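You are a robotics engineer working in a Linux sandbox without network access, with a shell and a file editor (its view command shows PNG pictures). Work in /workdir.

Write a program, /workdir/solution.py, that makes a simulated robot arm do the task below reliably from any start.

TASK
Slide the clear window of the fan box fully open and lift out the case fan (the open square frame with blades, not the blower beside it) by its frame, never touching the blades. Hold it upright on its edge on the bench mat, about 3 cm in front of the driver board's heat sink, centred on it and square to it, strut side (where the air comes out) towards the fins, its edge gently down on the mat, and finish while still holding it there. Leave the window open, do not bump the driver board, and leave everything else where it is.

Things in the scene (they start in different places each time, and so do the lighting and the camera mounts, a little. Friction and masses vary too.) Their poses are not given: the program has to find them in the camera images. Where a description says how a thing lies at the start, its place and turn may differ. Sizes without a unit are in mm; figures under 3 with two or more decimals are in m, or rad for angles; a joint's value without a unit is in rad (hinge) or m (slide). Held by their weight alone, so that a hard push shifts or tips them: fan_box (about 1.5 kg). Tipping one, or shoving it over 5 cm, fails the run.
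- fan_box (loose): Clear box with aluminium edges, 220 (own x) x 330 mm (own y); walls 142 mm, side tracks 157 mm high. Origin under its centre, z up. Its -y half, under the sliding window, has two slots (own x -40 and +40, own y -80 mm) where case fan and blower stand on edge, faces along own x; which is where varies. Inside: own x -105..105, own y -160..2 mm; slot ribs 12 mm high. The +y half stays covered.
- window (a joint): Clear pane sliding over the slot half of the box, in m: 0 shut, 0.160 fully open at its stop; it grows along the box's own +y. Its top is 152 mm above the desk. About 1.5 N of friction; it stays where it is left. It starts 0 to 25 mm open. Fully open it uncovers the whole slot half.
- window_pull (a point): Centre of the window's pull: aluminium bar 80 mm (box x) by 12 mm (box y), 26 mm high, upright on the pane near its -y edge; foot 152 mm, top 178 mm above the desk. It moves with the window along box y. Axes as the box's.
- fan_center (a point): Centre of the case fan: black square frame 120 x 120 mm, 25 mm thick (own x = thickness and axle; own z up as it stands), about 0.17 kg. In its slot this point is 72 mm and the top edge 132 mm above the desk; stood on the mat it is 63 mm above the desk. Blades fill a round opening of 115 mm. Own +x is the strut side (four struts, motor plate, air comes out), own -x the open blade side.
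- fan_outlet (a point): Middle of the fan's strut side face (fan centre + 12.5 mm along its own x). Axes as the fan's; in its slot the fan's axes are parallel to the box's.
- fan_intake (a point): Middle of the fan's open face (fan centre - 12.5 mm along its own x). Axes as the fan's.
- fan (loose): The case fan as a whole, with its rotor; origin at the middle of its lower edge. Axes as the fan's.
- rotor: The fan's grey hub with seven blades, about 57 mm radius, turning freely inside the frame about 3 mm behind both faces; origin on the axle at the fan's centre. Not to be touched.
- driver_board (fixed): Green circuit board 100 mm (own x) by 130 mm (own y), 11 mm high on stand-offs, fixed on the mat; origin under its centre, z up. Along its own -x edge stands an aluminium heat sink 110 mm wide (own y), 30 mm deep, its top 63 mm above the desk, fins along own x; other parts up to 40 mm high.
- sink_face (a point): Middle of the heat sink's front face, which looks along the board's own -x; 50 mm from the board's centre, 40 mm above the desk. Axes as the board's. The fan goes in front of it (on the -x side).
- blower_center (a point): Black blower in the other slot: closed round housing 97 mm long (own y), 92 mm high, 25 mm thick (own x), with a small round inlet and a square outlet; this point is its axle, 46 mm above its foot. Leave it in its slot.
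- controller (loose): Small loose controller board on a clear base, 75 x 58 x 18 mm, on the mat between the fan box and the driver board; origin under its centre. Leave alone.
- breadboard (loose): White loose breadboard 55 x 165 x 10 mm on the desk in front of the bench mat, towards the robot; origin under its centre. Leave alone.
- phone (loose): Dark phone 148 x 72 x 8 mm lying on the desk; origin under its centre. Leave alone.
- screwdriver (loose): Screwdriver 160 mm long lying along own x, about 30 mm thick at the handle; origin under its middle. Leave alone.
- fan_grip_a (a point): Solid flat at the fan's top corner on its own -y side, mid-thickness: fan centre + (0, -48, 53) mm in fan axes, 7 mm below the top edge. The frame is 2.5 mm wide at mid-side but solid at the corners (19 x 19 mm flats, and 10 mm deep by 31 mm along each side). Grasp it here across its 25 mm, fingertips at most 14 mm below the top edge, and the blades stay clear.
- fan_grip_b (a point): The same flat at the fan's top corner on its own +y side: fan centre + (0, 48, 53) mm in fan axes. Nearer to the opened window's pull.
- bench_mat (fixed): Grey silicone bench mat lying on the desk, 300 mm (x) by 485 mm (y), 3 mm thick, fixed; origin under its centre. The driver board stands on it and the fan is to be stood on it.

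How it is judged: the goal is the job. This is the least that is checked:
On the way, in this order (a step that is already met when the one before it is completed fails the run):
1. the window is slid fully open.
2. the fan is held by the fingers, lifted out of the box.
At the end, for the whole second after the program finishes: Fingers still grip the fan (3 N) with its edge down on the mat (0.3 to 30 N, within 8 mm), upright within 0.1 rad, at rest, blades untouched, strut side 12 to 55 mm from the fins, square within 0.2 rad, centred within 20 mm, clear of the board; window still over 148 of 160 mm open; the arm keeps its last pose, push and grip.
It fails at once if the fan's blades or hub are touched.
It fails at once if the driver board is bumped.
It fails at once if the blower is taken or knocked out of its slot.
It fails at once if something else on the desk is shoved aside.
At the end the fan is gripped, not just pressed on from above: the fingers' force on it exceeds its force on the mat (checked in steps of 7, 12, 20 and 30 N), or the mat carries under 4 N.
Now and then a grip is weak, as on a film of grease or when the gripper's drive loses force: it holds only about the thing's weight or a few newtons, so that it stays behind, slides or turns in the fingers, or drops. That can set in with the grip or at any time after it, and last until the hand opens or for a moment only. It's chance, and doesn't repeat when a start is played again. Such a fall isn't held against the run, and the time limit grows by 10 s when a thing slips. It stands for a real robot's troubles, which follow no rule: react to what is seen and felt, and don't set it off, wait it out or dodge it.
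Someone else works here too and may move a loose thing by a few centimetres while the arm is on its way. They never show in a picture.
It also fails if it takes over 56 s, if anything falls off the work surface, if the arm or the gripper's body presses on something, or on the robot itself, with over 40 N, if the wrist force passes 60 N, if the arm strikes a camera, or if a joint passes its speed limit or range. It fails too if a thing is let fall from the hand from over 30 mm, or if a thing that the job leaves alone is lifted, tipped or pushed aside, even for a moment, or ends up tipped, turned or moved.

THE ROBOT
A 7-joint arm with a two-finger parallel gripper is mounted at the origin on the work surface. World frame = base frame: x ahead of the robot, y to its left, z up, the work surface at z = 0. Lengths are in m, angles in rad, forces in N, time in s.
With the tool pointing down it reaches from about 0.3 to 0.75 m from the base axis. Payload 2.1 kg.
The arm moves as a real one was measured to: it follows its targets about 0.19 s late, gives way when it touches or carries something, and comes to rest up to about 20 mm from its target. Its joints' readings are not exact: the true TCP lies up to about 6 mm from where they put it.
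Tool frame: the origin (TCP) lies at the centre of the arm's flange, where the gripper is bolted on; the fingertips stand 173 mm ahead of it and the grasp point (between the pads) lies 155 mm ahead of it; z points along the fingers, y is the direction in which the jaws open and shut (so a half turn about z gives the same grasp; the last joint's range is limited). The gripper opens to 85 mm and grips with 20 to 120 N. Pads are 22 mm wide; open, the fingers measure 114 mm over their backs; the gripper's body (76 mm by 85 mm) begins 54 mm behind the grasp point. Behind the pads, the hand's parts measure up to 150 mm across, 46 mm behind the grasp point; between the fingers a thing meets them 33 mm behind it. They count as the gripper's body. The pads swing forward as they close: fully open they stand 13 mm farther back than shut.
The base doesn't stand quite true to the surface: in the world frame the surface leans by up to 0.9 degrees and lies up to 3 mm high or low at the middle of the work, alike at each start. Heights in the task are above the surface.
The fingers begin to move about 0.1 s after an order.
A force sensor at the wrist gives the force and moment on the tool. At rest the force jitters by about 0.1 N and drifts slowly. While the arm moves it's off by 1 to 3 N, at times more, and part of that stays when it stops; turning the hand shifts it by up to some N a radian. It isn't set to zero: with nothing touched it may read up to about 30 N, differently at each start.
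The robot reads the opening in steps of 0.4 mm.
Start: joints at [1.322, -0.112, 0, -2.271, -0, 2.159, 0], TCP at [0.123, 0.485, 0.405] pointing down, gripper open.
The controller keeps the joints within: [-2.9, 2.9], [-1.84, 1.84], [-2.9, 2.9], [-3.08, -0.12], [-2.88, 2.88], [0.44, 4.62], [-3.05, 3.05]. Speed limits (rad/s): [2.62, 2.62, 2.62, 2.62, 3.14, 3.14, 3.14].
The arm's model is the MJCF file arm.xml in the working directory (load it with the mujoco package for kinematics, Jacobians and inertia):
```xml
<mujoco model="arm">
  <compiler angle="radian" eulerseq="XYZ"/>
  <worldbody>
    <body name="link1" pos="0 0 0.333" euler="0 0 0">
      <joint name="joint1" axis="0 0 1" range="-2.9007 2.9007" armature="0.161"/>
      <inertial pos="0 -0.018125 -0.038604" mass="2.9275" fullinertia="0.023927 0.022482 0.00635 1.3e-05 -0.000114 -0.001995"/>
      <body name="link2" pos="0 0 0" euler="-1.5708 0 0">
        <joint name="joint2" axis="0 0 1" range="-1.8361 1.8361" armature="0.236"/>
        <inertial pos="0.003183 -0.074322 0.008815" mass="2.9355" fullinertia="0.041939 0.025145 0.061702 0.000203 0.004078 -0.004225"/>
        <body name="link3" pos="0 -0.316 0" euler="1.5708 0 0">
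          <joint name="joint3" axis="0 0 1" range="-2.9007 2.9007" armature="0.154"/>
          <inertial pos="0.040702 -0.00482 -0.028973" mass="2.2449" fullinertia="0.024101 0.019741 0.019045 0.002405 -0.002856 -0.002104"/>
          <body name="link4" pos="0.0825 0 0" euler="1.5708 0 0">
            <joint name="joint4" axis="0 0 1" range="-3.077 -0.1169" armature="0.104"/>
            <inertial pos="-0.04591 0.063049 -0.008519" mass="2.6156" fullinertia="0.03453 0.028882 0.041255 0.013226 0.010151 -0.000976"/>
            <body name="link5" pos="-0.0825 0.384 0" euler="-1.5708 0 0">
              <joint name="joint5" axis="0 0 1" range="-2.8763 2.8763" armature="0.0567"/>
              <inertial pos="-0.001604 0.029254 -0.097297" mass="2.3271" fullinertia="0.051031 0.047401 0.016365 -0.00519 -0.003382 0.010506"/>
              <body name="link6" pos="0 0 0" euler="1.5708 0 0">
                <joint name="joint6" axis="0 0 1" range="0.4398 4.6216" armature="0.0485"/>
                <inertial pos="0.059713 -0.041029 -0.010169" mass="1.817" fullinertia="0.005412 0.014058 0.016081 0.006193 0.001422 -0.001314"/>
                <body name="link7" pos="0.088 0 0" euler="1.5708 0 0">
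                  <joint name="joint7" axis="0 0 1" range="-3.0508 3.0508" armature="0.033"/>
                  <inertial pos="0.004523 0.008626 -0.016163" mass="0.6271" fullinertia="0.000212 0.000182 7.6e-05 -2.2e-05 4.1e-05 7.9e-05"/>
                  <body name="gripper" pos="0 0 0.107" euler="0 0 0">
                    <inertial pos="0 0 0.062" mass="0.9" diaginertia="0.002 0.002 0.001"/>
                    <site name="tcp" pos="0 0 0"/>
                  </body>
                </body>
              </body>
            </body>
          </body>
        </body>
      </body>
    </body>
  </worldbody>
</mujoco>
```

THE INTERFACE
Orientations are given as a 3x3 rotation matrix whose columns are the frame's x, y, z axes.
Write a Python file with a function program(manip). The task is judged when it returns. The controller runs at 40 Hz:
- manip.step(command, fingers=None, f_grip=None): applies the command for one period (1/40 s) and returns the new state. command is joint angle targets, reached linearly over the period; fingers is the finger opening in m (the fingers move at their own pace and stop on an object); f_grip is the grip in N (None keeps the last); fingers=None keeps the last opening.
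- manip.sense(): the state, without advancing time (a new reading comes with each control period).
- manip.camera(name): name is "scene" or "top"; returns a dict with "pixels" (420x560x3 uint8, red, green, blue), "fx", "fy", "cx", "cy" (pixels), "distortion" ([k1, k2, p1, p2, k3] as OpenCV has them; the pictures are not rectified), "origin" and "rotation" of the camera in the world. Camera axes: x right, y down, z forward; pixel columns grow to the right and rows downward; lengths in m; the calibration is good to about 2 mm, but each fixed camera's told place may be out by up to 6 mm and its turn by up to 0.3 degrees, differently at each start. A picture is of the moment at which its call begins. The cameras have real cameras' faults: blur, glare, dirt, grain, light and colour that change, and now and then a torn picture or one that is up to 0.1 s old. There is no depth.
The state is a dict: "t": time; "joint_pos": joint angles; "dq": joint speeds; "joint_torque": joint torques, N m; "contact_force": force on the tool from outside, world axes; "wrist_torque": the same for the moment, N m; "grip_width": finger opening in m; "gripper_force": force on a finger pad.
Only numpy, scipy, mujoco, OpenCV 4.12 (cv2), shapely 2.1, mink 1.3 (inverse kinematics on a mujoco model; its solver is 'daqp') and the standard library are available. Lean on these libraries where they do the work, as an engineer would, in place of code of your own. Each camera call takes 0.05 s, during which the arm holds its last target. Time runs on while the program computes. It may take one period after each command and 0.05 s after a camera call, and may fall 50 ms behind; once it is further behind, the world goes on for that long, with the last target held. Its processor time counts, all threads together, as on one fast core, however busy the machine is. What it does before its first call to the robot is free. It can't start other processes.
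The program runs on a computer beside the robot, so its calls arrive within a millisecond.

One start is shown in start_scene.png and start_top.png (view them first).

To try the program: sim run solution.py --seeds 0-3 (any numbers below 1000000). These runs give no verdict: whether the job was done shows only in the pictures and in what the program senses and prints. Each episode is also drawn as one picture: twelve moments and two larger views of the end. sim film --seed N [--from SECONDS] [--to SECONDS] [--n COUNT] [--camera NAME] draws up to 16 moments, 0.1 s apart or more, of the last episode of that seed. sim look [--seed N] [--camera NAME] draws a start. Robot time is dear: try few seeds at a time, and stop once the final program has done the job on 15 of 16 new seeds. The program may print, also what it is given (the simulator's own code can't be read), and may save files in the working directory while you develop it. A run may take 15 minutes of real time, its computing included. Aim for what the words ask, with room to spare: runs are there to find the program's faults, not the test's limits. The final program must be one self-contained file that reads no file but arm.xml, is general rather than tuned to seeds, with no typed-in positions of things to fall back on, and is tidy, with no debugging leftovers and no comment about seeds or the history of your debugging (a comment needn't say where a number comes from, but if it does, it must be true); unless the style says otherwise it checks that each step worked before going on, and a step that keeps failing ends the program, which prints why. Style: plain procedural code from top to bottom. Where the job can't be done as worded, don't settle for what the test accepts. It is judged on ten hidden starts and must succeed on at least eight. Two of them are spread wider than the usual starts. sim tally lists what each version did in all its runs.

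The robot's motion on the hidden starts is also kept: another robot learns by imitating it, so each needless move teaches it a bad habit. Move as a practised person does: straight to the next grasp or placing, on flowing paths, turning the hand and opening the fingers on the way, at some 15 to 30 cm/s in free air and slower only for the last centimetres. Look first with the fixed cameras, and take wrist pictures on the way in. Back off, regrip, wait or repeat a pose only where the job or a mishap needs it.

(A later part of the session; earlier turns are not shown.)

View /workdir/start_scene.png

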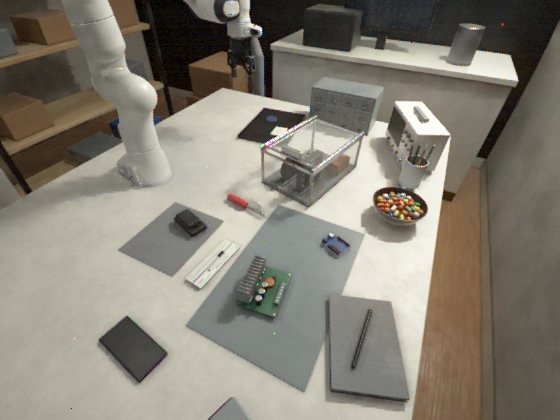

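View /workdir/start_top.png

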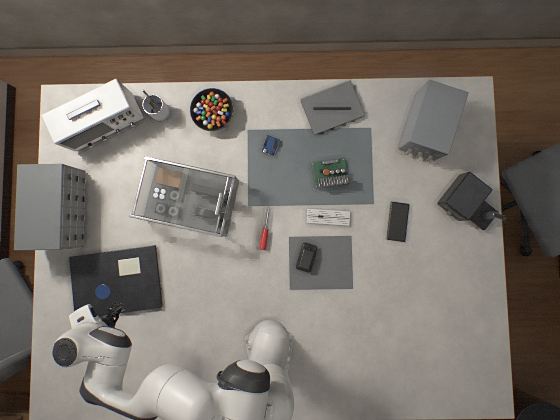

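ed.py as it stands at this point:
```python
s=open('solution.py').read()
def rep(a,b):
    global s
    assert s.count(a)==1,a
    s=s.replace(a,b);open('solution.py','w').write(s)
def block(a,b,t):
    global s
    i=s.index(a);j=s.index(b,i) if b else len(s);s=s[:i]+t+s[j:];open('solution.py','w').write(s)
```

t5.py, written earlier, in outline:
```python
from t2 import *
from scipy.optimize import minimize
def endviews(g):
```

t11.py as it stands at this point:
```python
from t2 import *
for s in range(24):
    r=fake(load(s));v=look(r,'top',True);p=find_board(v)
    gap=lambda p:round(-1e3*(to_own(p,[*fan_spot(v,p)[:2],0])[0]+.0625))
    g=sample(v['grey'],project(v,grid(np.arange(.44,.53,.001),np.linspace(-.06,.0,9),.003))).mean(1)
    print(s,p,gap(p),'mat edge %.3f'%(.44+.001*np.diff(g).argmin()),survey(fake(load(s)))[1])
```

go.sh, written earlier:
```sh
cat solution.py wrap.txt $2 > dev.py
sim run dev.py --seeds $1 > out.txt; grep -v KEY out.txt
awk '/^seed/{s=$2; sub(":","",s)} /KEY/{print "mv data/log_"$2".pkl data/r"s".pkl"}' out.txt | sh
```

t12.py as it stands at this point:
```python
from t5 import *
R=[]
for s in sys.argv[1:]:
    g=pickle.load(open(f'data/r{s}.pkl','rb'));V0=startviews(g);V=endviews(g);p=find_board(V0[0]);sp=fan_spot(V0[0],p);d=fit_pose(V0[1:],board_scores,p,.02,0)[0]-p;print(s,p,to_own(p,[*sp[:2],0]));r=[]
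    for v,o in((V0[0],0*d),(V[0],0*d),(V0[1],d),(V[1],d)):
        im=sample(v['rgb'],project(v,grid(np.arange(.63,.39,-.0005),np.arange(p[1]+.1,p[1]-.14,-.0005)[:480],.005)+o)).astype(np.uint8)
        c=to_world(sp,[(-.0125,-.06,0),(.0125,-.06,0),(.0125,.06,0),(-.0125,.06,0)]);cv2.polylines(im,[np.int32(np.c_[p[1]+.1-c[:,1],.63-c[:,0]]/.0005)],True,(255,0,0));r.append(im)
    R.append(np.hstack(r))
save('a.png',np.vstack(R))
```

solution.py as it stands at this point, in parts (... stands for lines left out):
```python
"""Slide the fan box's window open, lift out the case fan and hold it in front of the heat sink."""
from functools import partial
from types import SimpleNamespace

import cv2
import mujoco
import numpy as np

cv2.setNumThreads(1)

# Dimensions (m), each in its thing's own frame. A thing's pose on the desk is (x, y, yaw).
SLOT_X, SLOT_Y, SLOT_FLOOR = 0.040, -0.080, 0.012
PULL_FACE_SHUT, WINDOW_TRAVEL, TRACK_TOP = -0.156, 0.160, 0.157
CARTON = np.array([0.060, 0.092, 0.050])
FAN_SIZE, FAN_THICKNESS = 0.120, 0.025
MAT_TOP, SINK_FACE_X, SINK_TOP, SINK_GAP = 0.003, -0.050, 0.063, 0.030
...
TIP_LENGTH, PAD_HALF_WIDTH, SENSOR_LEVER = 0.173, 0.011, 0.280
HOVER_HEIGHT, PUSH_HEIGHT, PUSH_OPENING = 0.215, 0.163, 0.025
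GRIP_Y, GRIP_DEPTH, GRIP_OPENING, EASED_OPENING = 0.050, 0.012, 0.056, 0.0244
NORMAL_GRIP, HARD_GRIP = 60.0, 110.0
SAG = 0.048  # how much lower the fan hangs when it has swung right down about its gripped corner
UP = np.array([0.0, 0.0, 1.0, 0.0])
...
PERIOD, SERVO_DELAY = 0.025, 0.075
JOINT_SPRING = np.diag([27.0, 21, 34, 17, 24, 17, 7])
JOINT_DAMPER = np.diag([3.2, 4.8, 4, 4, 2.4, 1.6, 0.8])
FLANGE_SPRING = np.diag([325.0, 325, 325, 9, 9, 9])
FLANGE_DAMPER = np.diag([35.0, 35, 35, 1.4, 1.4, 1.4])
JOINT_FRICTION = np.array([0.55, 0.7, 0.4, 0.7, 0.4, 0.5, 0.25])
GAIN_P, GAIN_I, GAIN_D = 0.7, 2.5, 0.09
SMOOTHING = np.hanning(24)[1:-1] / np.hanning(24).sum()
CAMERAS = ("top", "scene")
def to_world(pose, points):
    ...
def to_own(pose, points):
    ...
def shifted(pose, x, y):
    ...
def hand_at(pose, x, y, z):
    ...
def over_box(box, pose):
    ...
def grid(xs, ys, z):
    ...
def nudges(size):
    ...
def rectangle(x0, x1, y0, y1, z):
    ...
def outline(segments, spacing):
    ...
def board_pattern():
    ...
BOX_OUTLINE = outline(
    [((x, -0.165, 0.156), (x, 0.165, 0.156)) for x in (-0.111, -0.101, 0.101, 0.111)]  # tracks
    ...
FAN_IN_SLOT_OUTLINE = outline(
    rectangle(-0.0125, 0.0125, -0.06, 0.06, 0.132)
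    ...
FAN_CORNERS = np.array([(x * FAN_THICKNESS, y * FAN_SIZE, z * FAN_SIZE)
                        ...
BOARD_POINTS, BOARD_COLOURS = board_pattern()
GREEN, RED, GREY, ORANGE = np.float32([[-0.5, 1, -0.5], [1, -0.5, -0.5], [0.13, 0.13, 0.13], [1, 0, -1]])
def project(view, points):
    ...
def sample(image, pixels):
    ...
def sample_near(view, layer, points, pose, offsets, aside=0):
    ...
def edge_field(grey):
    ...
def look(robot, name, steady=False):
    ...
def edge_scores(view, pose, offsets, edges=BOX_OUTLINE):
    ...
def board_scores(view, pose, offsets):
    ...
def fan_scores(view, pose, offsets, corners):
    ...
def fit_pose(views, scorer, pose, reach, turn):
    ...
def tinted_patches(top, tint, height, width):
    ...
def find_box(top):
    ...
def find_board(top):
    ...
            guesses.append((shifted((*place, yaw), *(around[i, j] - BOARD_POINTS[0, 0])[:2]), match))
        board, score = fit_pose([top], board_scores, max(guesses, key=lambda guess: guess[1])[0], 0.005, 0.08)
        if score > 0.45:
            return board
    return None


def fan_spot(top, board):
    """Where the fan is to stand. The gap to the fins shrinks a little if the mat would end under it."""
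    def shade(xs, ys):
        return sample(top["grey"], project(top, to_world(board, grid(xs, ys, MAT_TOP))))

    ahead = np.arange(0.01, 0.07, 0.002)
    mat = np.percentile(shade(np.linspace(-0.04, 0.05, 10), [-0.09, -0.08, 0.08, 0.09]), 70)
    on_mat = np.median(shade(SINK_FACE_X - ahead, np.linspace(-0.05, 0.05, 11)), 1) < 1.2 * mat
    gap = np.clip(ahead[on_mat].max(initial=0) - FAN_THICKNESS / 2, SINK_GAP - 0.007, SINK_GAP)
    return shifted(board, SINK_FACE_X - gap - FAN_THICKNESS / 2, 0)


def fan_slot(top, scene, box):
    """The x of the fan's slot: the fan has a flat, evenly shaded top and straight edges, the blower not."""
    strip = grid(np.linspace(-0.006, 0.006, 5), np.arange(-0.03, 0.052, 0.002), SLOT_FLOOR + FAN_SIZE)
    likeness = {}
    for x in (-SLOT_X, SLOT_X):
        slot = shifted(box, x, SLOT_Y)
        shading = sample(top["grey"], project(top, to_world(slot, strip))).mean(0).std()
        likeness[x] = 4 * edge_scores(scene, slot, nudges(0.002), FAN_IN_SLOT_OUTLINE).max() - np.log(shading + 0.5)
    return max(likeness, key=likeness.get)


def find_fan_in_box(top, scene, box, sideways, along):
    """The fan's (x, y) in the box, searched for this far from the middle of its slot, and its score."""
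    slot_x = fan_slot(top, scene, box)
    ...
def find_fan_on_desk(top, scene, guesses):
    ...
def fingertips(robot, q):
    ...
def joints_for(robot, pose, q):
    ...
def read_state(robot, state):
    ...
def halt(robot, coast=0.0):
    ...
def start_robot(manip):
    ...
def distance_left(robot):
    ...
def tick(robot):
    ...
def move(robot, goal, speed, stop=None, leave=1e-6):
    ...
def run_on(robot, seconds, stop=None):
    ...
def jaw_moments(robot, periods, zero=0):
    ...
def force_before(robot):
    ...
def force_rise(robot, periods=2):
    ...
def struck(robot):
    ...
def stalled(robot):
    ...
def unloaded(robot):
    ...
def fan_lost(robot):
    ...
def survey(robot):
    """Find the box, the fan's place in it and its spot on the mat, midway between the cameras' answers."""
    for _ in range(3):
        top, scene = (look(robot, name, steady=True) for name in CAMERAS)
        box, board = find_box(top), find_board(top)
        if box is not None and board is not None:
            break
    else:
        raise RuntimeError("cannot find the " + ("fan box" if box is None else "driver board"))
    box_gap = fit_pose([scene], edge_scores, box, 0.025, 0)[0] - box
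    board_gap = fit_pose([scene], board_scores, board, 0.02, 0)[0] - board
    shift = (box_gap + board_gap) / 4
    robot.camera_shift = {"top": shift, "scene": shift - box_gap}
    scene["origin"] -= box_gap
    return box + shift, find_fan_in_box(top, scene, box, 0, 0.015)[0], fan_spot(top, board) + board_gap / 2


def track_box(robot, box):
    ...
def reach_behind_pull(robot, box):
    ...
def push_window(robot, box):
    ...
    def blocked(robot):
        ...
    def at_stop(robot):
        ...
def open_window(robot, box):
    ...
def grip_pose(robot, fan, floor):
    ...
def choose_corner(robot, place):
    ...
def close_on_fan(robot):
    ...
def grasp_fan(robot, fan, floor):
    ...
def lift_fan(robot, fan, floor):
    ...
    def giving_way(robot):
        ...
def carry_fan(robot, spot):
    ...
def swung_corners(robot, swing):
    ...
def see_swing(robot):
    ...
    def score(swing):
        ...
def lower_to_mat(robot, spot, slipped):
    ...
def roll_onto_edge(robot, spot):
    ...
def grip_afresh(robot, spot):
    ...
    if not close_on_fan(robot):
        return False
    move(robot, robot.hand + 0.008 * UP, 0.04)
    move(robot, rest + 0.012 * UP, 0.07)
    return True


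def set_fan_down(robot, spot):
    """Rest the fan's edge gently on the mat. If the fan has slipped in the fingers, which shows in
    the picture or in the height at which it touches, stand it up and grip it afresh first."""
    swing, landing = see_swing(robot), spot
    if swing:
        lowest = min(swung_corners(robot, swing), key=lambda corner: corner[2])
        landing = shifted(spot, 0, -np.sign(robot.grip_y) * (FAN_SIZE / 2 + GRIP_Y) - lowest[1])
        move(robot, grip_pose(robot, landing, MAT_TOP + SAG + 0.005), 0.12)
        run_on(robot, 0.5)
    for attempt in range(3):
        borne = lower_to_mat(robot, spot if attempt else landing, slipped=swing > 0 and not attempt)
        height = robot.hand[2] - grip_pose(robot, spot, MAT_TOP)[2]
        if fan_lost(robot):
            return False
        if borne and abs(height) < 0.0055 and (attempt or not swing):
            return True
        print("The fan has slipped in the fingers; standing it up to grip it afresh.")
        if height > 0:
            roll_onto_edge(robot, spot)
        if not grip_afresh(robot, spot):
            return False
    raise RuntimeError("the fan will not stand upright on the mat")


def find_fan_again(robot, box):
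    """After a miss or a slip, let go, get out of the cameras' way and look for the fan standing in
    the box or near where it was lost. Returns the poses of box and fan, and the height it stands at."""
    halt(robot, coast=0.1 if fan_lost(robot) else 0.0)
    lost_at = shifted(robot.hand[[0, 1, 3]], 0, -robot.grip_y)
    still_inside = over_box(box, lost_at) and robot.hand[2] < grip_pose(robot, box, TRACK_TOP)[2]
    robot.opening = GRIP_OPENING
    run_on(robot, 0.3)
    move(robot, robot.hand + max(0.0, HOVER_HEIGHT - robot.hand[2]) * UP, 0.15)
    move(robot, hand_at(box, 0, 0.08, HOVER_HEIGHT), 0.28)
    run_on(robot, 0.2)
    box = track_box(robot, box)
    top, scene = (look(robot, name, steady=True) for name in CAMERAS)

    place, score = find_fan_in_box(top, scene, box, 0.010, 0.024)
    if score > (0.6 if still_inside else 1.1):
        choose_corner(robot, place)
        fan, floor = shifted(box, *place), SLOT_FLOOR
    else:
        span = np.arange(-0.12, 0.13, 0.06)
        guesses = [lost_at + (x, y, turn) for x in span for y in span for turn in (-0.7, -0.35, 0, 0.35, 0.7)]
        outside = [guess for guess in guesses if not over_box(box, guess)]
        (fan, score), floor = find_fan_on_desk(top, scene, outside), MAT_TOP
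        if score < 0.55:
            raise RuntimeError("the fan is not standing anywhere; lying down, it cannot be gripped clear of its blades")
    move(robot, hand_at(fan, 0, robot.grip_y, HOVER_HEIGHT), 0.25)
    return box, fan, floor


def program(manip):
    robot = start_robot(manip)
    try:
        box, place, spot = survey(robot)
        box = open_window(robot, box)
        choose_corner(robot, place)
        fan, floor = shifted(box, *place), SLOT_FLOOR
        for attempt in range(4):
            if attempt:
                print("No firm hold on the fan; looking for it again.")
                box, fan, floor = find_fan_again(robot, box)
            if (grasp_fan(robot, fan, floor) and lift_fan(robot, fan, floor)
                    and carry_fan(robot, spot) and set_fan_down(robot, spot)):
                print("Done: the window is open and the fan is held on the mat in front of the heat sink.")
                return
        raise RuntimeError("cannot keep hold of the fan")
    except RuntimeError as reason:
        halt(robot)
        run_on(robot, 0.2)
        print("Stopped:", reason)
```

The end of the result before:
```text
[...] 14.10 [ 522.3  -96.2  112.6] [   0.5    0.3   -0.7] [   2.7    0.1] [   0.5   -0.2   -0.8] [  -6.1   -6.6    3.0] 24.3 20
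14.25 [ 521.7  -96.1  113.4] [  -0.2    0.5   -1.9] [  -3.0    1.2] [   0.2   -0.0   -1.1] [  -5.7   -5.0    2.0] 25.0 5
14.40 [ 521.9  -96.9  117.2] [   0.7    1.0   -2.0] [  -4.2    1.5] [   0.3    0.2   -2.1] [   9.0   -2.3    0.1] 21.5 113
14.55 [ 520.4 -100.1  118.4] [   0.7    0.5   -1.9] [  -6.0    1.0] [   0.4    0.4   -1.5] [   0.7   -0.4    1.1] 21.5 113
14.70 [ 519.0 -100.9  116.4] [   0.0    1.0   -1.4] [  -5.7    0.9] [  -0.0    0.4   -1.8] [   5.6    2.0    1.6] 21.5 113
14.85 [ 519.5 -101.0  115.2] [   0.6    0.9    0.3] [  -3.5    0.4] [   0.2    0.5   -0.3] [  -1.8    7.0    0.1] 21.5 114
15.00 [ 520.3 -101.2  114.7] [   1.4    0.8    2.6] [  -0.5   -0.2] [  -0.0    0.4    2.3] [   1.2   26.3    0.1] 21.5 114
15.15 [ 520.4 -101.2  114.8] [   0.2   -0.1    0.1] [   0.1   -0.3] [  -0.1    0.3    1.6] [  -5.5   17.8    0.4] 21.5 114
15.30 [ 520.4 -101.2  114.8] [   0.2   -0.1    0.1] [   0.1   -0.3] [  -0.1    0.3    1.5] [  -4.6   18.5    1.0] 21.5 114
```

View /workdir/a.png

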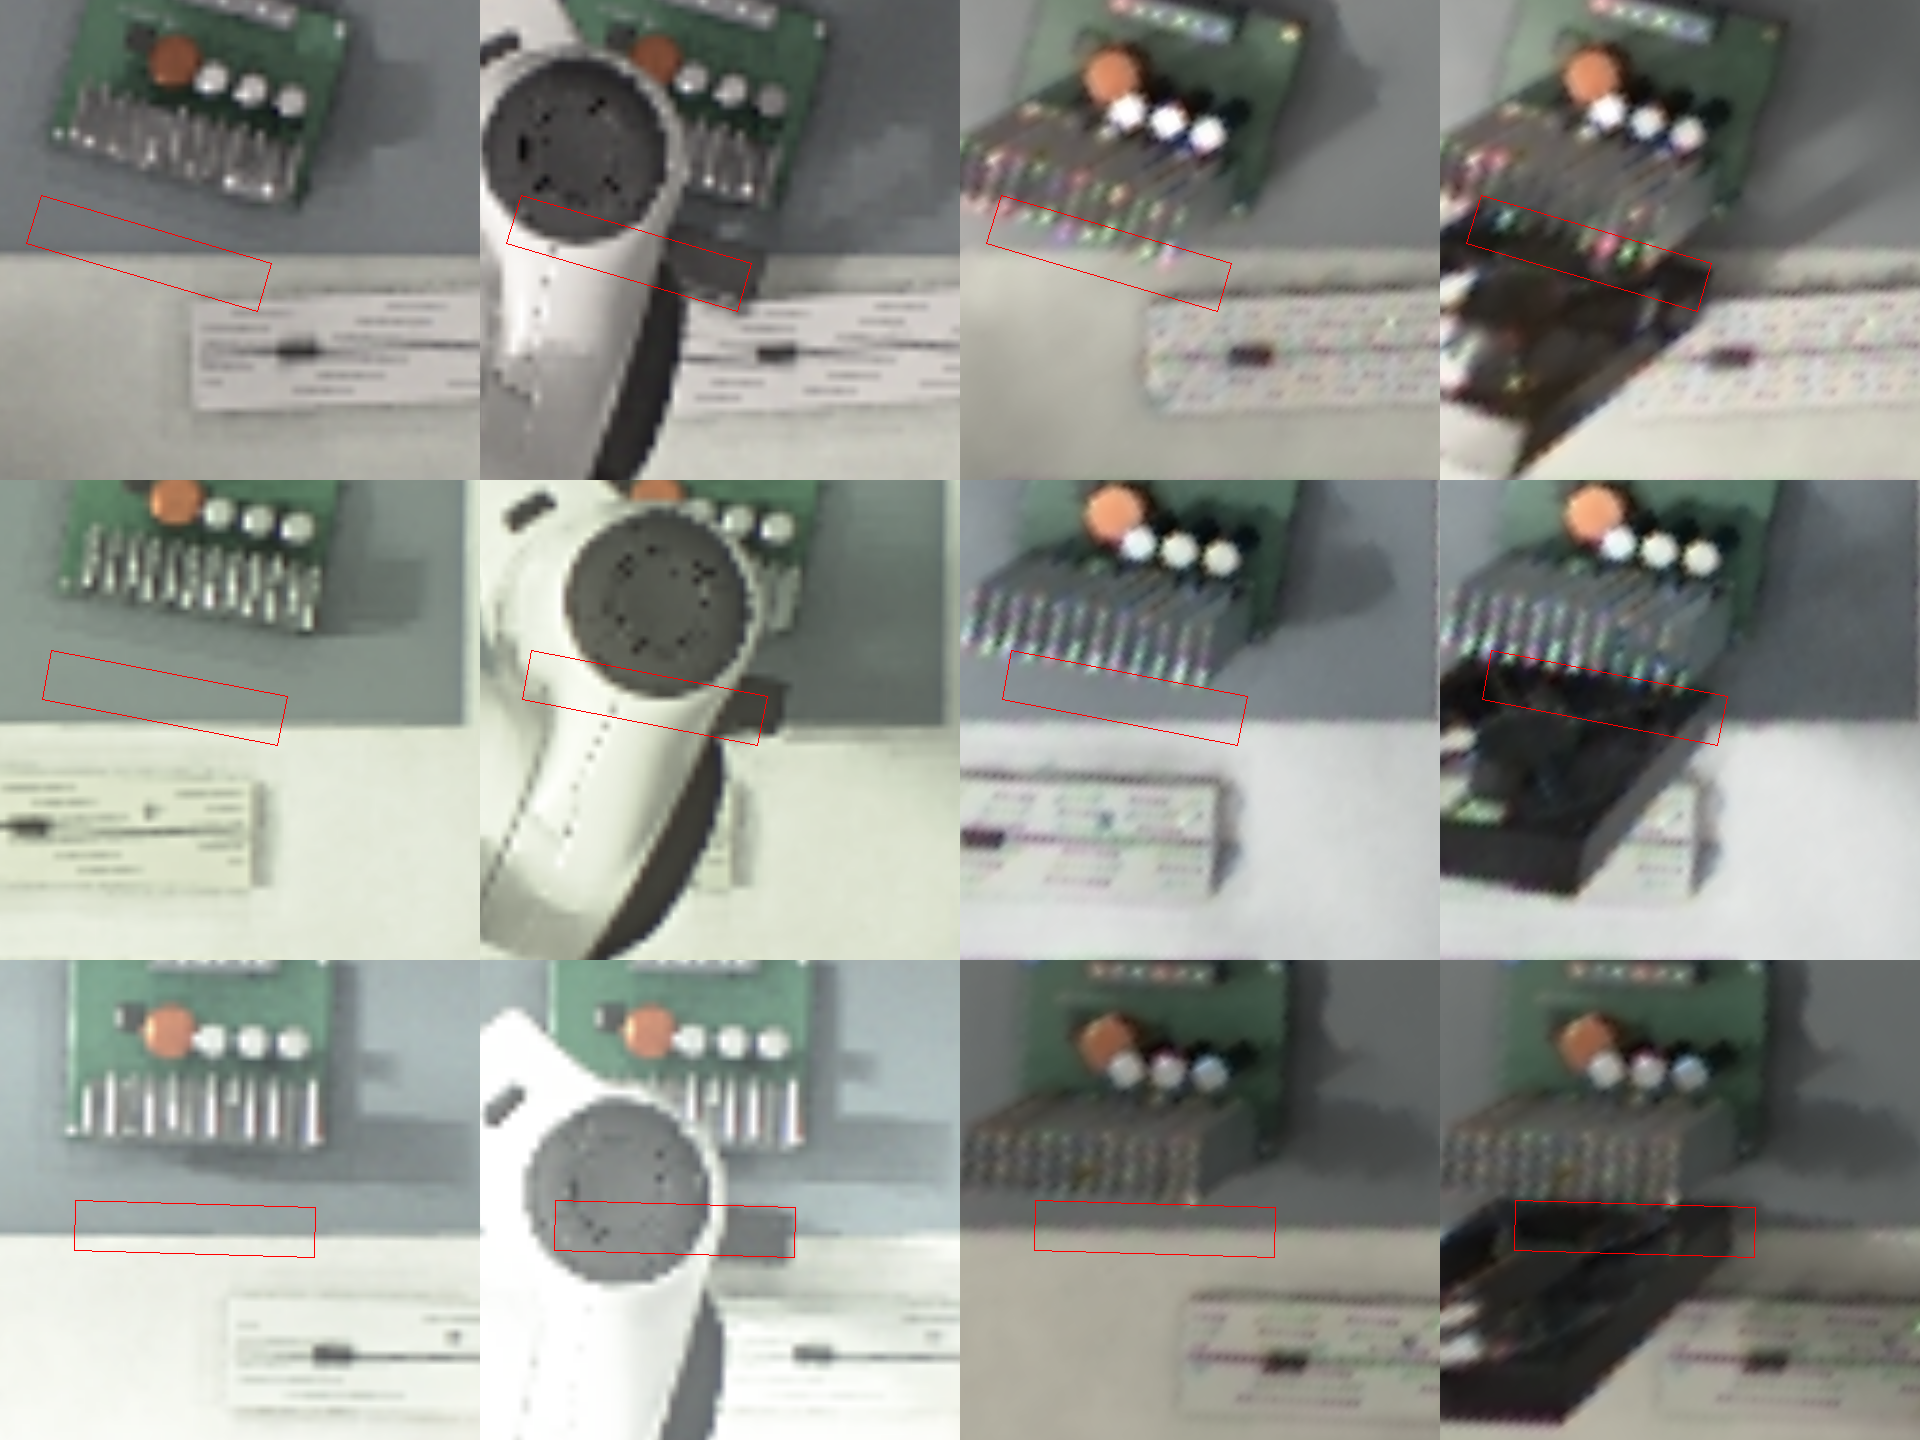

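```bash
cd /workdir; python - <<'E'
from ed import *
block('def fan_spot','def fan_slot(','''def fan_spot(top, board):
    """Where the fan is to stand, and how far a corner of it then juts out over the mat's edge.
    Other things lie beyond that edge, so a fan that would jut out stands a little closer and turned."""
    def shade(xs, ys):
        return sample(top["grey"], project(top, to_world(board, grid(xs, ys, MAT_TOP))))

    spot = shifted(board, SINK_FACE_X - SINK_GAP - FAN_THICKNESS / 2, 0)
    ahead, across = np.arange(0.010, 0.090, 0.001), np.linspace(-0.06, 0.06, 25)
    mat = np.percentile(shade(np.linspace(-0.04, 0.05, 10), [-0.09, -0.08, 0.08, 0.09]), 70)
    strip = shade(SINK_FACE_X - ahead, across)
    ends = (strip > 1.2 * mat).sum(0) > 10
    if ends.sum() < 10:
        return spot, 0.0
    edge = theilslopes(ahead[(strip[4:] - strip[:-4]).argmax(0) + 2][ends], across[ends])
    overhang = SINK_GAP + FAN_THICKNESS - edge.intercept + abs(edge.slope) * FAN_SIZE / 2
    share = np.clip((overhang - 0.010) / 0.014, 0, 1)
    closer, turn = share * 0.008, share * np.clip(edge.slope, -0.1, 0.1)
    return shifted(spot, closer, 0) + (0, 0, turn), overhang - closer - abs(turn) * FAN_SIZE / 2


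''')
rep('import numpy as np\n','import numpy as np\nfrom scipy.stats import theilslopes\n')
rep('''    return box + shift, find_fan_in_box(top, scene, box, 0, 0.015)[0], fan_spot(top, board) + board_gap / 2''','''    place, _ = find_fan_in_box(top, scene, box, 0, 0.015)
    spot, overhang = fan_spot(top, board)
    return box + shift, place, spot + board_gap / 2, overhang''')
rep('box, place, spot = survey','box, place, spot, overhang = survey')
rep('and set_fan_down(robot, spot))','and set_fan_down(robot, spot, overhang))')
block('def set_fan_down','def find_fan_again','''def set_fan_down(robot, spot, overhang):
    """Rest the fan's edge gently on the mat. If the fan has slipped in the fingers, which shows in
    the picture or in the height at which it touches, stand it up and grip it afresh first."""
    swing, landing = see_swing(robot), spot
    if swing:
        lowest = min(swung_corners(robot, swing), key=lambda corner: corner[2])
        landing = shifted(spot, 0, -np.sign(robot.grip_y) * (FAN_SIZE / 2 + GRIP_Y) - lowest[1])
        move(robot, grip_pose(robot, landing, MAT_TOP + SAG + 0.005), 0.12)
        run_on(robot, 0.5)
    for _ in range(4):
        borne = lower_to_mat(robot, landing, slipped=swing > 0)
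        height = robot.hand[2] - grip_pose(robot, spot, MAT_TOP)[2]
        if fan_lost(robot):
            return False
        if borne and abs(height) < 0.0055 and not swing:
            return True
        if borne and overhang > 0.008 and not swing:
            print("The fan's corner has met something beside the mat; moving it in a little.")
            spot, overhang = shifted(spot, 0.005, 0), 0.0
            move(robot, robot.hand + 0.006 * UP, 0.04)
            move(robot, grip_pose(robot, spot, MAT_TOP + height + 0.008), 0.02)
            run_on(robot, 0.3)
        else:
            print("The fan has slipped in the fingers; standing it up to grip it afresh.")
            if height > 0:
                roll_onto_edge(robot, spot)
            if not grip_afresh(robot, spot):
                return False
        swing, landing = 0.0, spot
    raise RuntimeError("the fan will not stand upright on the mat")


''')
E
cat > t11.py <<'E'
from t5 import *
for s in list(range(24))+list(range(100,108)):
    v=startviews(pickle.load(open(f'data/r{s}.pkl','rb')))[0];p=find_board(v);sp,o=fan_spot(v,p)
    c=to_world(sp,[(-.0125,-.06,0),(-.0125,.06,0)])[:,0].min()
    print(s,p,round(-1e3*(to_own(p,[*sp[:2],0])[0]+.0625)),round(sp[2]-p[2],3),round(o*1e3),'vs x=.5:',round(500-c*1e3))
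E
python t11.py; sh go.sh 107; python t5.py 107 | head -1; python t12.py 107; sed -n '/^# -* the steps/,$p' solution.py; awk 'length>120{print FILENAME": "FNR}' solution.py
```

View /workdir/a.png

```text
0 [ 0.69  -0.202  0.068] 30 0.0 0 vs x=.5: -81
1 [ 0.694 -0.179 -0.367] 30 0.0 0 vs x=.5: -74
2 [ 0.693 -0.107  0.133] 30 0.0 0 vs x=.5: -80
3 [ 0.692 -0.204 -0.287] 30 0.0 0 vs x=.5: -74
4 [ 0.682 -0.123  0.133] 30 0.0 0 vs x=.5: -70
5 [ 0.688 -0.173 -0.217] 30 0.0 0 vs x=.5: -73
6 [ 0.599 -0.104 -0.427] 24 0.078 10 vs x=.5: 12
7 [ 0.646 -0.187  0.153] 30 0.0 0 vs x=.5: -34
8 [ 0.66  -0.136 -0.307] 22 0.0 29 vs x=.5: -49
9 [ 0.686 -0.221 -0.267] 30 0.0 0 vs x=.5: -69
10 [ 0.689 -0.135 -0.372] 30 0.0 0 vs x=.5: -69
11 [ 0.588 -0.15  -0.027] 30 0.0 10 vs x=.5: 18
12 [ 0.672 -0.137 -0.172] 30 0.0 0 vs x=.5: -59
13 [ 0.668 -0.265 -0.137] 30 0.0 0 vs x=.5: -56
14 [ 0.686 -0.188 -0.317] 30 0.0 0 vs x=.5: -68
15 [ 0.7   -0.273 -0.207] 30 0.0 0 vs x=.5: -84
16 [ 0.622 -0.205 -0.037] 30 0.0 -19 vs x=.5: -15
17 [ 0.613 -0.199 -0.097] 30 0.0 -10 vs x=.5: -3
18 [ 0.676 -0.186 -0.007] 30 0.0 0 vs x=.5: -71
19 [ 0.603 -0.114 -0.187] 28 0.024 10 vs x=.5: 8
20 [ 0.671 -0.203  0.023] 30 0.0 0 vs x=.5: -65
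21 [ 0.641 -0.121 -0.312] 30 0.0 0 vs x=.5: -23
22 [ 0.661 -0.248 -0.207] 30 0.0 0 vs x=.5: -46
23 [ 0.633 -0.171 -0.132] 30 0.0 0 vs x=.5: -21
100 [ 0.676 -0.243  0.143] 30 0.0 0 vs x=.5: -64
101 [ 0.661 -0.112 -0.217] 30 0.0 0 vs x=.5: -45
102 [ 0.634 -0.207  0.108] 30 0.0 -19 vs x=.5: -23
103 [ 0.718 -0.211 -0.297] 30 0.0 0 vs x=.5: -101
104 [ 0.699 -0.176 -0.232] 30 0.0 0 vs x=.5: -83
105 [ 0.612 -0.264 -0.192] 29 0.014 10 vs x=.5: 1
106 [ 0.699 -0.13  -0.012] 30 0.0 0 vs x=.5: -94
107 [ 0.59  -0.178 -0.287] 22 0.1 18 vs x=.5: 15
seed 107: ran (15.02 s, 0.27 s of it while the program computed)
  peaks (forces smoothed over 0.04 s; joint_speed as a share of its limit): {'wrist_N': 4.7, 'joint_speed': 0.26}
  printed:
     0.00 survey (array([0.5254, 0.3402, 0.1984]), array([ 0.04 , -0.087]), array([ 0.5101, -0.1515, -0.1866]), np.float64(0.018400000000000014)) 
     2.49 track_box [0.5254 0.3405 0.2009] [0.     0.0003 0.0025]
     5.92 track_box [0.5248 0.3417 0.1984] [-0.0006  0.0013 -0.0025]
     5.92 open_window [0.5234 0.3486 0.1984] miss 8.6
     8.59 lift_fan True moment 0.085 w 23.2
    10.79 see_swing 0.0 
    12.42 lower_to_mat True h 1.4 F 3.9 grip 60
    Done: the window is open and the fan is held on the mat in front of the heat sink.
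seed 107 drawn, picture: /workdir/pics/film_67_107.png
1 run
107 [ 0.08 46.13 19.61  0.92  0.15  0.76 -0.62  2.12 10.55  0.03  0.65]
# ---------------------------------------------------------------- the steps of the job

def survey(robot):
    """Find the box, the fan's place in it and its spot on the mat, midway between the cameras' answers."""
    for _ in range(3):
        top, scene = (look(robot, name, steady=True) for name in CAMERAS)
        box, board = find_box(top), find_board(top)
        if box is not None and board is not None:
            break
    else:
        raise RuntimeError("cannot find the " + ("fan box" if box is None else "driver board"))
    box_gap = fit_pose([scene], edge_scores, box, 0.025, 0)[0] - box
    board_gap = fit_pose([scene], board_scores, board, 0.02, 0)[0] - board
    shift = (box_gap + board_gap) / 4
    robot.camera_shift = {"top": shift, "scene": shift - box_gap}
    scene["origin"] -= box_gap
    place, _ = find_fan_in_box(top, scene, box, 0, 0.015)
    spot, overhang = fan_spot(top, board)
    return box + shift, place, spot + board_gap / 2, overhang


def track_box(robot, box):
    """Look again without stopping; if the box has been moved, follow it until it is at rest."""
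    for _ in range(8):
        views = []
        for name in CAMERAS:
            run_on(robot, 2 * PERIOD)
            views.append(look(robot, name))
        seen, score = fit_pose(views, edge_scores, box, 0.05, 0.12)
        if score > 0.2:
            if np.linalg.norm((seen - box) * [1, 1, 0.1]) < 0.005:
                return (seen + box) / 2
            box = seen
    raise RuntimeError("lost sight of the fan box")


def reach_behind_pull(robot, box):
    """Bring the fingertips down a little short of the pull. Returns the box's latest pose."""
    y = PULL_FACE_SHUT - PAD_HALF_WIDTH - 0.016
    robot.opening = PUSH_OPENING
    for _ in range(3):
        move(robot, hand_at(box, 0, y, HOVER_HEIGHT), 0.28, leave=0.04)
        robot.speed = 0.16
        box = track_box(robot, box)
        move(robot, hand_at(box, 0, y, HOVER_HEIGHT), 0.16)
        if not (move(robot, hand_at(box, 0, y, PUSH_HEIGHT), 0.10, struck)
                or move(robot, hand_at(box, 0, y + 0.016, PUSH_HEIGHT), 0.07, struck)):
            return box
        halt(robot)
        move(robot, robot.hand + 0.04 * UP, 0.10)
    raise RuntimeError("cannot get the fingers behind the window's pull")


def push_window(robot, box):
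    """Push the pull with the sides of the fingers. Returns whether the stop was felt."""
    shut = PULL_FACE_SHUT - PAD_HALF_WIDTH
    free = np.mean(robot.moments[-16:], 0)

    def blocked(robot):
        return -jaw_moments(robot, 5, free).max() / SENSOR_LEVER > 4.5

    def at_stop(robot):
        push = -jaw_moments(robot, 14) / SENSOR_LEVER
        return blocked(robot) or push[-3:].min() > np.median(push[:-4]) + 1.0

    felt = (move(robot, hand_at(box, 0, shut + 0.025, PUSH_HEIGHT), 0.07)
            or move(robot, hand_at(box, 0, shut + WINDOW_TRAVEL - 0.016, PUSH_HEIGHT), 0.15, blocked)
            or move(robot, hand_at(box, 0, shut + WINDOW_TRAVEL + 0.028, PUSH_HEIGHT), 0.03, at_stop))
    halt(robot)
    return felt


def open_window(robot, box):
    """Slide the window to its stop. Returns the box's pose, corrected by where the stop was felt."""
    for _ in range(3):
        box = reach_behind_pull(robot, box)
        felt = push_window(robot, box)
        at_stop = robot.hand.copy()
        robot.goal, robot.speed = hand_at(at_stop[[0, 1, 3]], 0, -0.012, at_stop[2]), 0.05
        box = track_box(robot, box)
        miss = to_own(box, at_stop[:3])[1] + PAD_HALF_WIDTH - (PULL_FACE_SHUT + WINDOW_TRAVEL)
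        if felt and abs(miss) < 0.016:
            correction = shifted(box, 0, miss) - box
            robot.camera_shift = {name: shift + correction for name, shift in robot.camera_shift.items()}
            return box + correction
        move(robot, robot.goal + (HOVER_HEIGHT - robot.goal[2]) * UP, 0.15)
    raise RuntimeError("the window does not slide to its stop")


def grip_pose(robot, fan, floor):
    """The hand's pose on the solid top corner of a fan whose lower edge is at the floor's height."""
    return hand_at(fan, 0, robot.grip_y, floor + FAN_SIZE - GRIP_DEPTH)


def choose_corner(robot, place):
    """Take the corner next to the open window, unless the fan stands too close to its edge."""
    robot.grip_y = GRIP_Y if place[1] < SLOT_Y + 0.0075 else -GRIP_Y


def close_on_fan(robot):
    """Close the fingers; returns whether they hold something as thick as the fan."""
    robot.opening, robot.grip = 0.0, NORMAL_GRIP
    run_on(robot, 0.15)
    robot.empty_moment = np.mean(robot.moments[-10:], 0)
    run_on(robot, 0.6, lambda r: r.state["gripper_force"] > 0.8 * NORMAL_GRIP)
    run_on(robot, 2 * PERIOD)
    return abs(robot.state["grip_width"] - FAN_THICKNESS) < 0.005


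def grasp_fan(robot, fan, floor):
    """Come down over the fan's corner and grip it across its thickness."""
    grip = grip_pose(robot, fan, floor)
    robot.opening = GRIP_OPENING
    if move(robot, grip + 0.038 * UP, 0.14, struck) or move(robot, grip, 0.08, struck) or run_on(robot, 0.35, struck):
        return False
    return close_on_fan(robot)


def lift_fan(robot, fan, floor):
    """Lift the fan above the box's tracks; returns whether it came along. If the grip gives way
    while the fan is still low, set it back."""
    grip = grip_pose(robot, fan, floor)
    clear_of_pane = shifted(fan, 0, -0.018) if robot.grip_y < 0 else fan

    def giving_way(robot):
        sagging = np.sign(robot.grip_y) * jaw_moments(robot, 5, robot.empty_moment).mean() < 0.01
        weak = robot.state["gripper_force"] < 0.6 * robot.grip
        return fan_lost(robot) or (0.012 < robot.hand[2] - grip[2] < 0.045 and (sagging or weak))

    if not (move(robot, grip_pose(robot, clear_of_pane, floor + 0.026), 0.06, giving_way)
            or move(robot, grip_pose(robot, clear_of_pane, TRACK_TOP + 0.025), 0.22, giving_way)):
        return True
    halt(robot, coast=0.1)
    move(robot, grip, 0.04, lambda r: fan_lost(r) or struck(r))
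    return False


def carry_fan(robot, spot):
    """Carry the fan level until it is past the box, over the heat sink, and down in front of it."""
    start, end = robot.goal.copy(), grip_pose(robot, spot, SINK_TOP + SAG + 0.015)
    if robot.grip == HARD_GRIP:
        start += SAG * UP
    past_box = start + min(0.8, 0.16 / np.linalg.norm((end - start)[:2])) * (end - start) * (1 - UP)
    path = [(start, 0.25), (past_box, 0.25), (end, 0.25), (grip_pose(robot, spot, MAT_TOP + SAG + 0.005), 0.16)]
    return not any(move(robot, goal, speed, fan_lost) for goal, speed in path)


def swung_corners(robot, swing):
    """The fan's corners, from the fingertips, when it has swung down by this angle between the pads."""
    pivot = np.array([0, robot.grip_y, FAN_SIZE - GRIP_DEPTH / 2])
    rotation = cv2.Rodrigues(np.array([np.sign(robot.grip_y) * swing, 0, 0]))[0]
    return (FAN_CORNERS - pivot) @ rotation.T + (0, 0, GRIP_DEPTH / 2)


def see_swing(robot):
    """The angle by which the fan has swung down in the fingers, from its silhouette."""
    hand, scene = robot.hand, look(robot, "scene")

    def score(swing):
        corners = swung_corners(robot, swing) + (0, 0, hand[2])
        return fit_pose([scene], partial(fan_scores, corners=corners), hand[[0, 1, 3]], 0.015, 0)[1]

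    return max(np.arange(0, 0.9, 0.2), key=lambda swing: score(swing) - 0.06 * (swing > 0))


def lower_to_mat(robot, spot, slipped):
    """Lower the fan until the mat bears it; returns whether it does. A fan that has slipped may
    meet the mat early and be held only weakly."""
    rest = grip_pose(robot, spot, MAT_TOP)
    touched, load = (unloaded, 0.9) if slipped else (stalled, 1.8)
    for height, speed in ((0.008, 0.025 if slipped else 0.07), (-0.014, 0.018)):
        while move(robot, rest + height * UP, speed, lambda r: fan_lost(r) or touched(r)):
            free = force_before(robot)
            halt(robot)
            if run_on(robot, 0.25, fan_lost):
                return False
            if np.mean(robot.up_forces[-5:]) - free > load:
                return True
    halt(robot)
    return False


def roll_onto_edge(robot, spot):
    """Ease the fingers and roll a fan that stands on its far corner about that corner, until its
    edge is down. Whenever the arc presses too hard, start it anew from where the hand is."""
    out, down = FAN_SIZE / 2 + GRIP_Y, FAN_SIZE - GRIP_DEPTH / 2
    radius, rest = np.hypot(out, down), grip_pose(robot, spot, MAT_TOP)
    robot.opening = EASED_OPENING
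    for _ in range(4):
        lean = np.arccos(min((down + robot.hand[2] - rest[2]) / radius, 0.995))
        arc = [hand_at(robot.hand[[0, 1, 3]], 0, np.sign(robot.grip_y) * radius * (np.sin(angle) - np.sin(lean)),
                       rest[2] - down + radius * np.cos(angle)) for angle in np.linspace(lean, np.arctan2(out, down), 6)]
        if not (any(move(robot, goal, 0.06, struck) for goal in arc[1:]) or run_on(robot, 0.5, struck)):
            return
        halt(robot)
        if robot.hand[2] - rest[2] < 0.012:
            return
        run_on(robot, 0.4)


def grip_afresh(robot, spot):
    """Let go of the fan standing on the mat, grip it again, and bring it just over the spot."""
    rest = grip_pose(robot, spot, MAT_TOP)
    robot.opening = GRIP_OPENING
    run_on(robot, 0.3)
    move(robot, np.r_[robot.hand[:2], rest[2:]] + 0.002 * UP, 0.05)
    run_on(robot, 0.4)
    if not close_on_fan(robot):
        return False
    move(robot, robot.hand + 0.008 * UP, 0.04)
    move(robot, rest + 0.012 * UP, 0.07)
    return True


def set_fan_down(robot, spot, overhang):
    """Rest the fan's edge gently on the mat. If the fan has slipped in the fingers, which shows in
    the picture or in the height at which it touches, stand it up and grip it afresh first."""
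    swing, landing = see_swing(robot), spot
    if swing:
        lowest = min(swung_corners(robot, swing), key=lambda corner: corner[2])
        landing = shifted(spot, 0, -np.sign(robot.grip_y) * (FAN_SIZE / 2 + GRIP_Y) - lowest[1])
        move(robot, grip_pose(robot, landing, MAT_TOP + SAG + 0.005), 0.12)
        run_on(robot, 0.5)
    for _ in range(4):
        borne = lower_to_mat(robot, landing, slipped=swing > 0)
        height = robot.hand[2] - grip_pose(robot, spot, MAT_TOP)[2]
        if fan_lost(robot):
            return False
        if borne and abs(height) < 0.0055 and not swing:
            return True
        if borne and overhang > 0.008 and not swing:
            print("The fan's corner has met something beside the mat; moving it in a little.")
            spot, overhang = shifted(spot, 0.005, 0), 0.0
            move(robot, robot.hand + 0.006 * UP, 0.04)
            move(robot, grip_pose(robot, spot, MAT_TOP + height + 0.008), 0.02)
            run_on(robot, 0.3)
        else:
            print("The fan has slipped in the fingers; standing it up to grip it afresh.")
            if height > 0:
                roll_onto_edge(robot, spot)
            if not grip_afresh(robot, spot):
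                return False
        swing, landing = 0.0, spot
    raise RuntimeError("the fan will not stand upright on the mat")


def find_fan_again(robot, box):
    """After a miss or a slip, let go, get out of the cameras' way and look for the fan standing in
    the box or near where it was lost. Returns the poses of box and fan, and the height it stands at."""
    halt(robot, coast=0.1 if fan_lost(robot) else 0.0)
    lost_at = shifted(robot.hand[[0, 1, 3]], 0, -robot.grip_y)
    still_inside = over_box(box, lost_at) and robot.hand[2] < grip_pose(robot, box, TRACK_TOP)[2]
    robot.opening = GRIP_OPENING
    run_on(robot, 0.3)
    move(robot, robot.hand + max(0.0, HOVER_HEIGHT - robot.hand[2]) * UP, 0.15)
    move(robot, hand_at(box, 0, 0.08, HOVER_HEIGHT), 0.28)
    run_on(robot, 0.2)
    box = track_box(robot, box)
    top, scene = (look(robot, name, steady=True) for name in CAMERAS)

    place, score = find_fan_in_box(top, scene, box, 0.010, 0.024)
    if score > (0.6 if still_inside else 1.1):
        choose_corner(robot, place)
        fan, floor = shifted(box, *place), SLOT_FLOOR
    else:
        span = np.arange(-0.12, 0.13, 0.06)
        guesses = [lost_at + (x, y, turn) for x in span for y in span for turn in (-0.7, -0.35, 0, 0.35, 0.7)]
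        outside = [guess for guess in guesses if not over_box(box, guess)]
        (fan, score), floor = find_fan_on_desk(top, scene, outside), MAT_TOP
        if score < 0.55:
            raise RuntimeError("the fan is not standing anywhere; lying down, it cannot be gripped clear of its blades")
    move(robot, hand_at(fan, 0, robot.grip_y, HOVER_HEIGHT), 0.25)
    return box, fan, floor


def program(manip):
    robot = start_robot(manip)
    try:
        box, place, spot, overhang = survey(robot)
        box = open_window(robot, box)
        choose_corner(robot, place)
        fan, floor = shifted(box, *place), SLOT_FLOOR
        for attempt in range(4):
            if attempt:
                print("No firm hold on the fan; looking for it again.")
                box, fan, floor = find_fan_again(robot, box)
            if (grasp_fan(robot, fan, floor) and lift_fan(robot, fan, floor)
                    and carry_fan(robot, spot) and set_fan_down(robot, spot, overhang)):
                print("Done: the window is open and the fan is held on the mat in front of the heat sink.")
                return
        raise RuntimeError("cannot keep hold of the fan")
    except RuntimeError as reason:
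        halt(robot)
        run_on(robot, 0.2)
        print("Stopped:", reason)
solution.py: 638
Traceback (most recent call last):
  File "/workdir/t12.py", line 4, in <module>
    g=pickle.load(open(f'data/r{s}.pkl','rb'));V0=startviews(g);V=endviews(g);p=find_board(V0[0]);sp=fan_spot(V0[0],p);d=fit_pose(V0[1:],board_scores,p,.02,0)[0]-p;print(s,p,to_own(p,[*sp[:2],0]));r=[]
                                                                                                                                                                              ~~~~~~^^^^^^^^^^^^^^^
  File "/workdir/solution.py", line 48, in to_own
    return to_world((0, 0, -pose[2]), np.asarray(points) - [pose[0], pose[1], 0])
                                      ~~~~~~~~~~^^^^^^^^
ValueError: setting an array element with a sequence. The requested array has an inhomogeneous shape after 1 dimensions. The detected shape was (3,) + inhomogeneous part.
```

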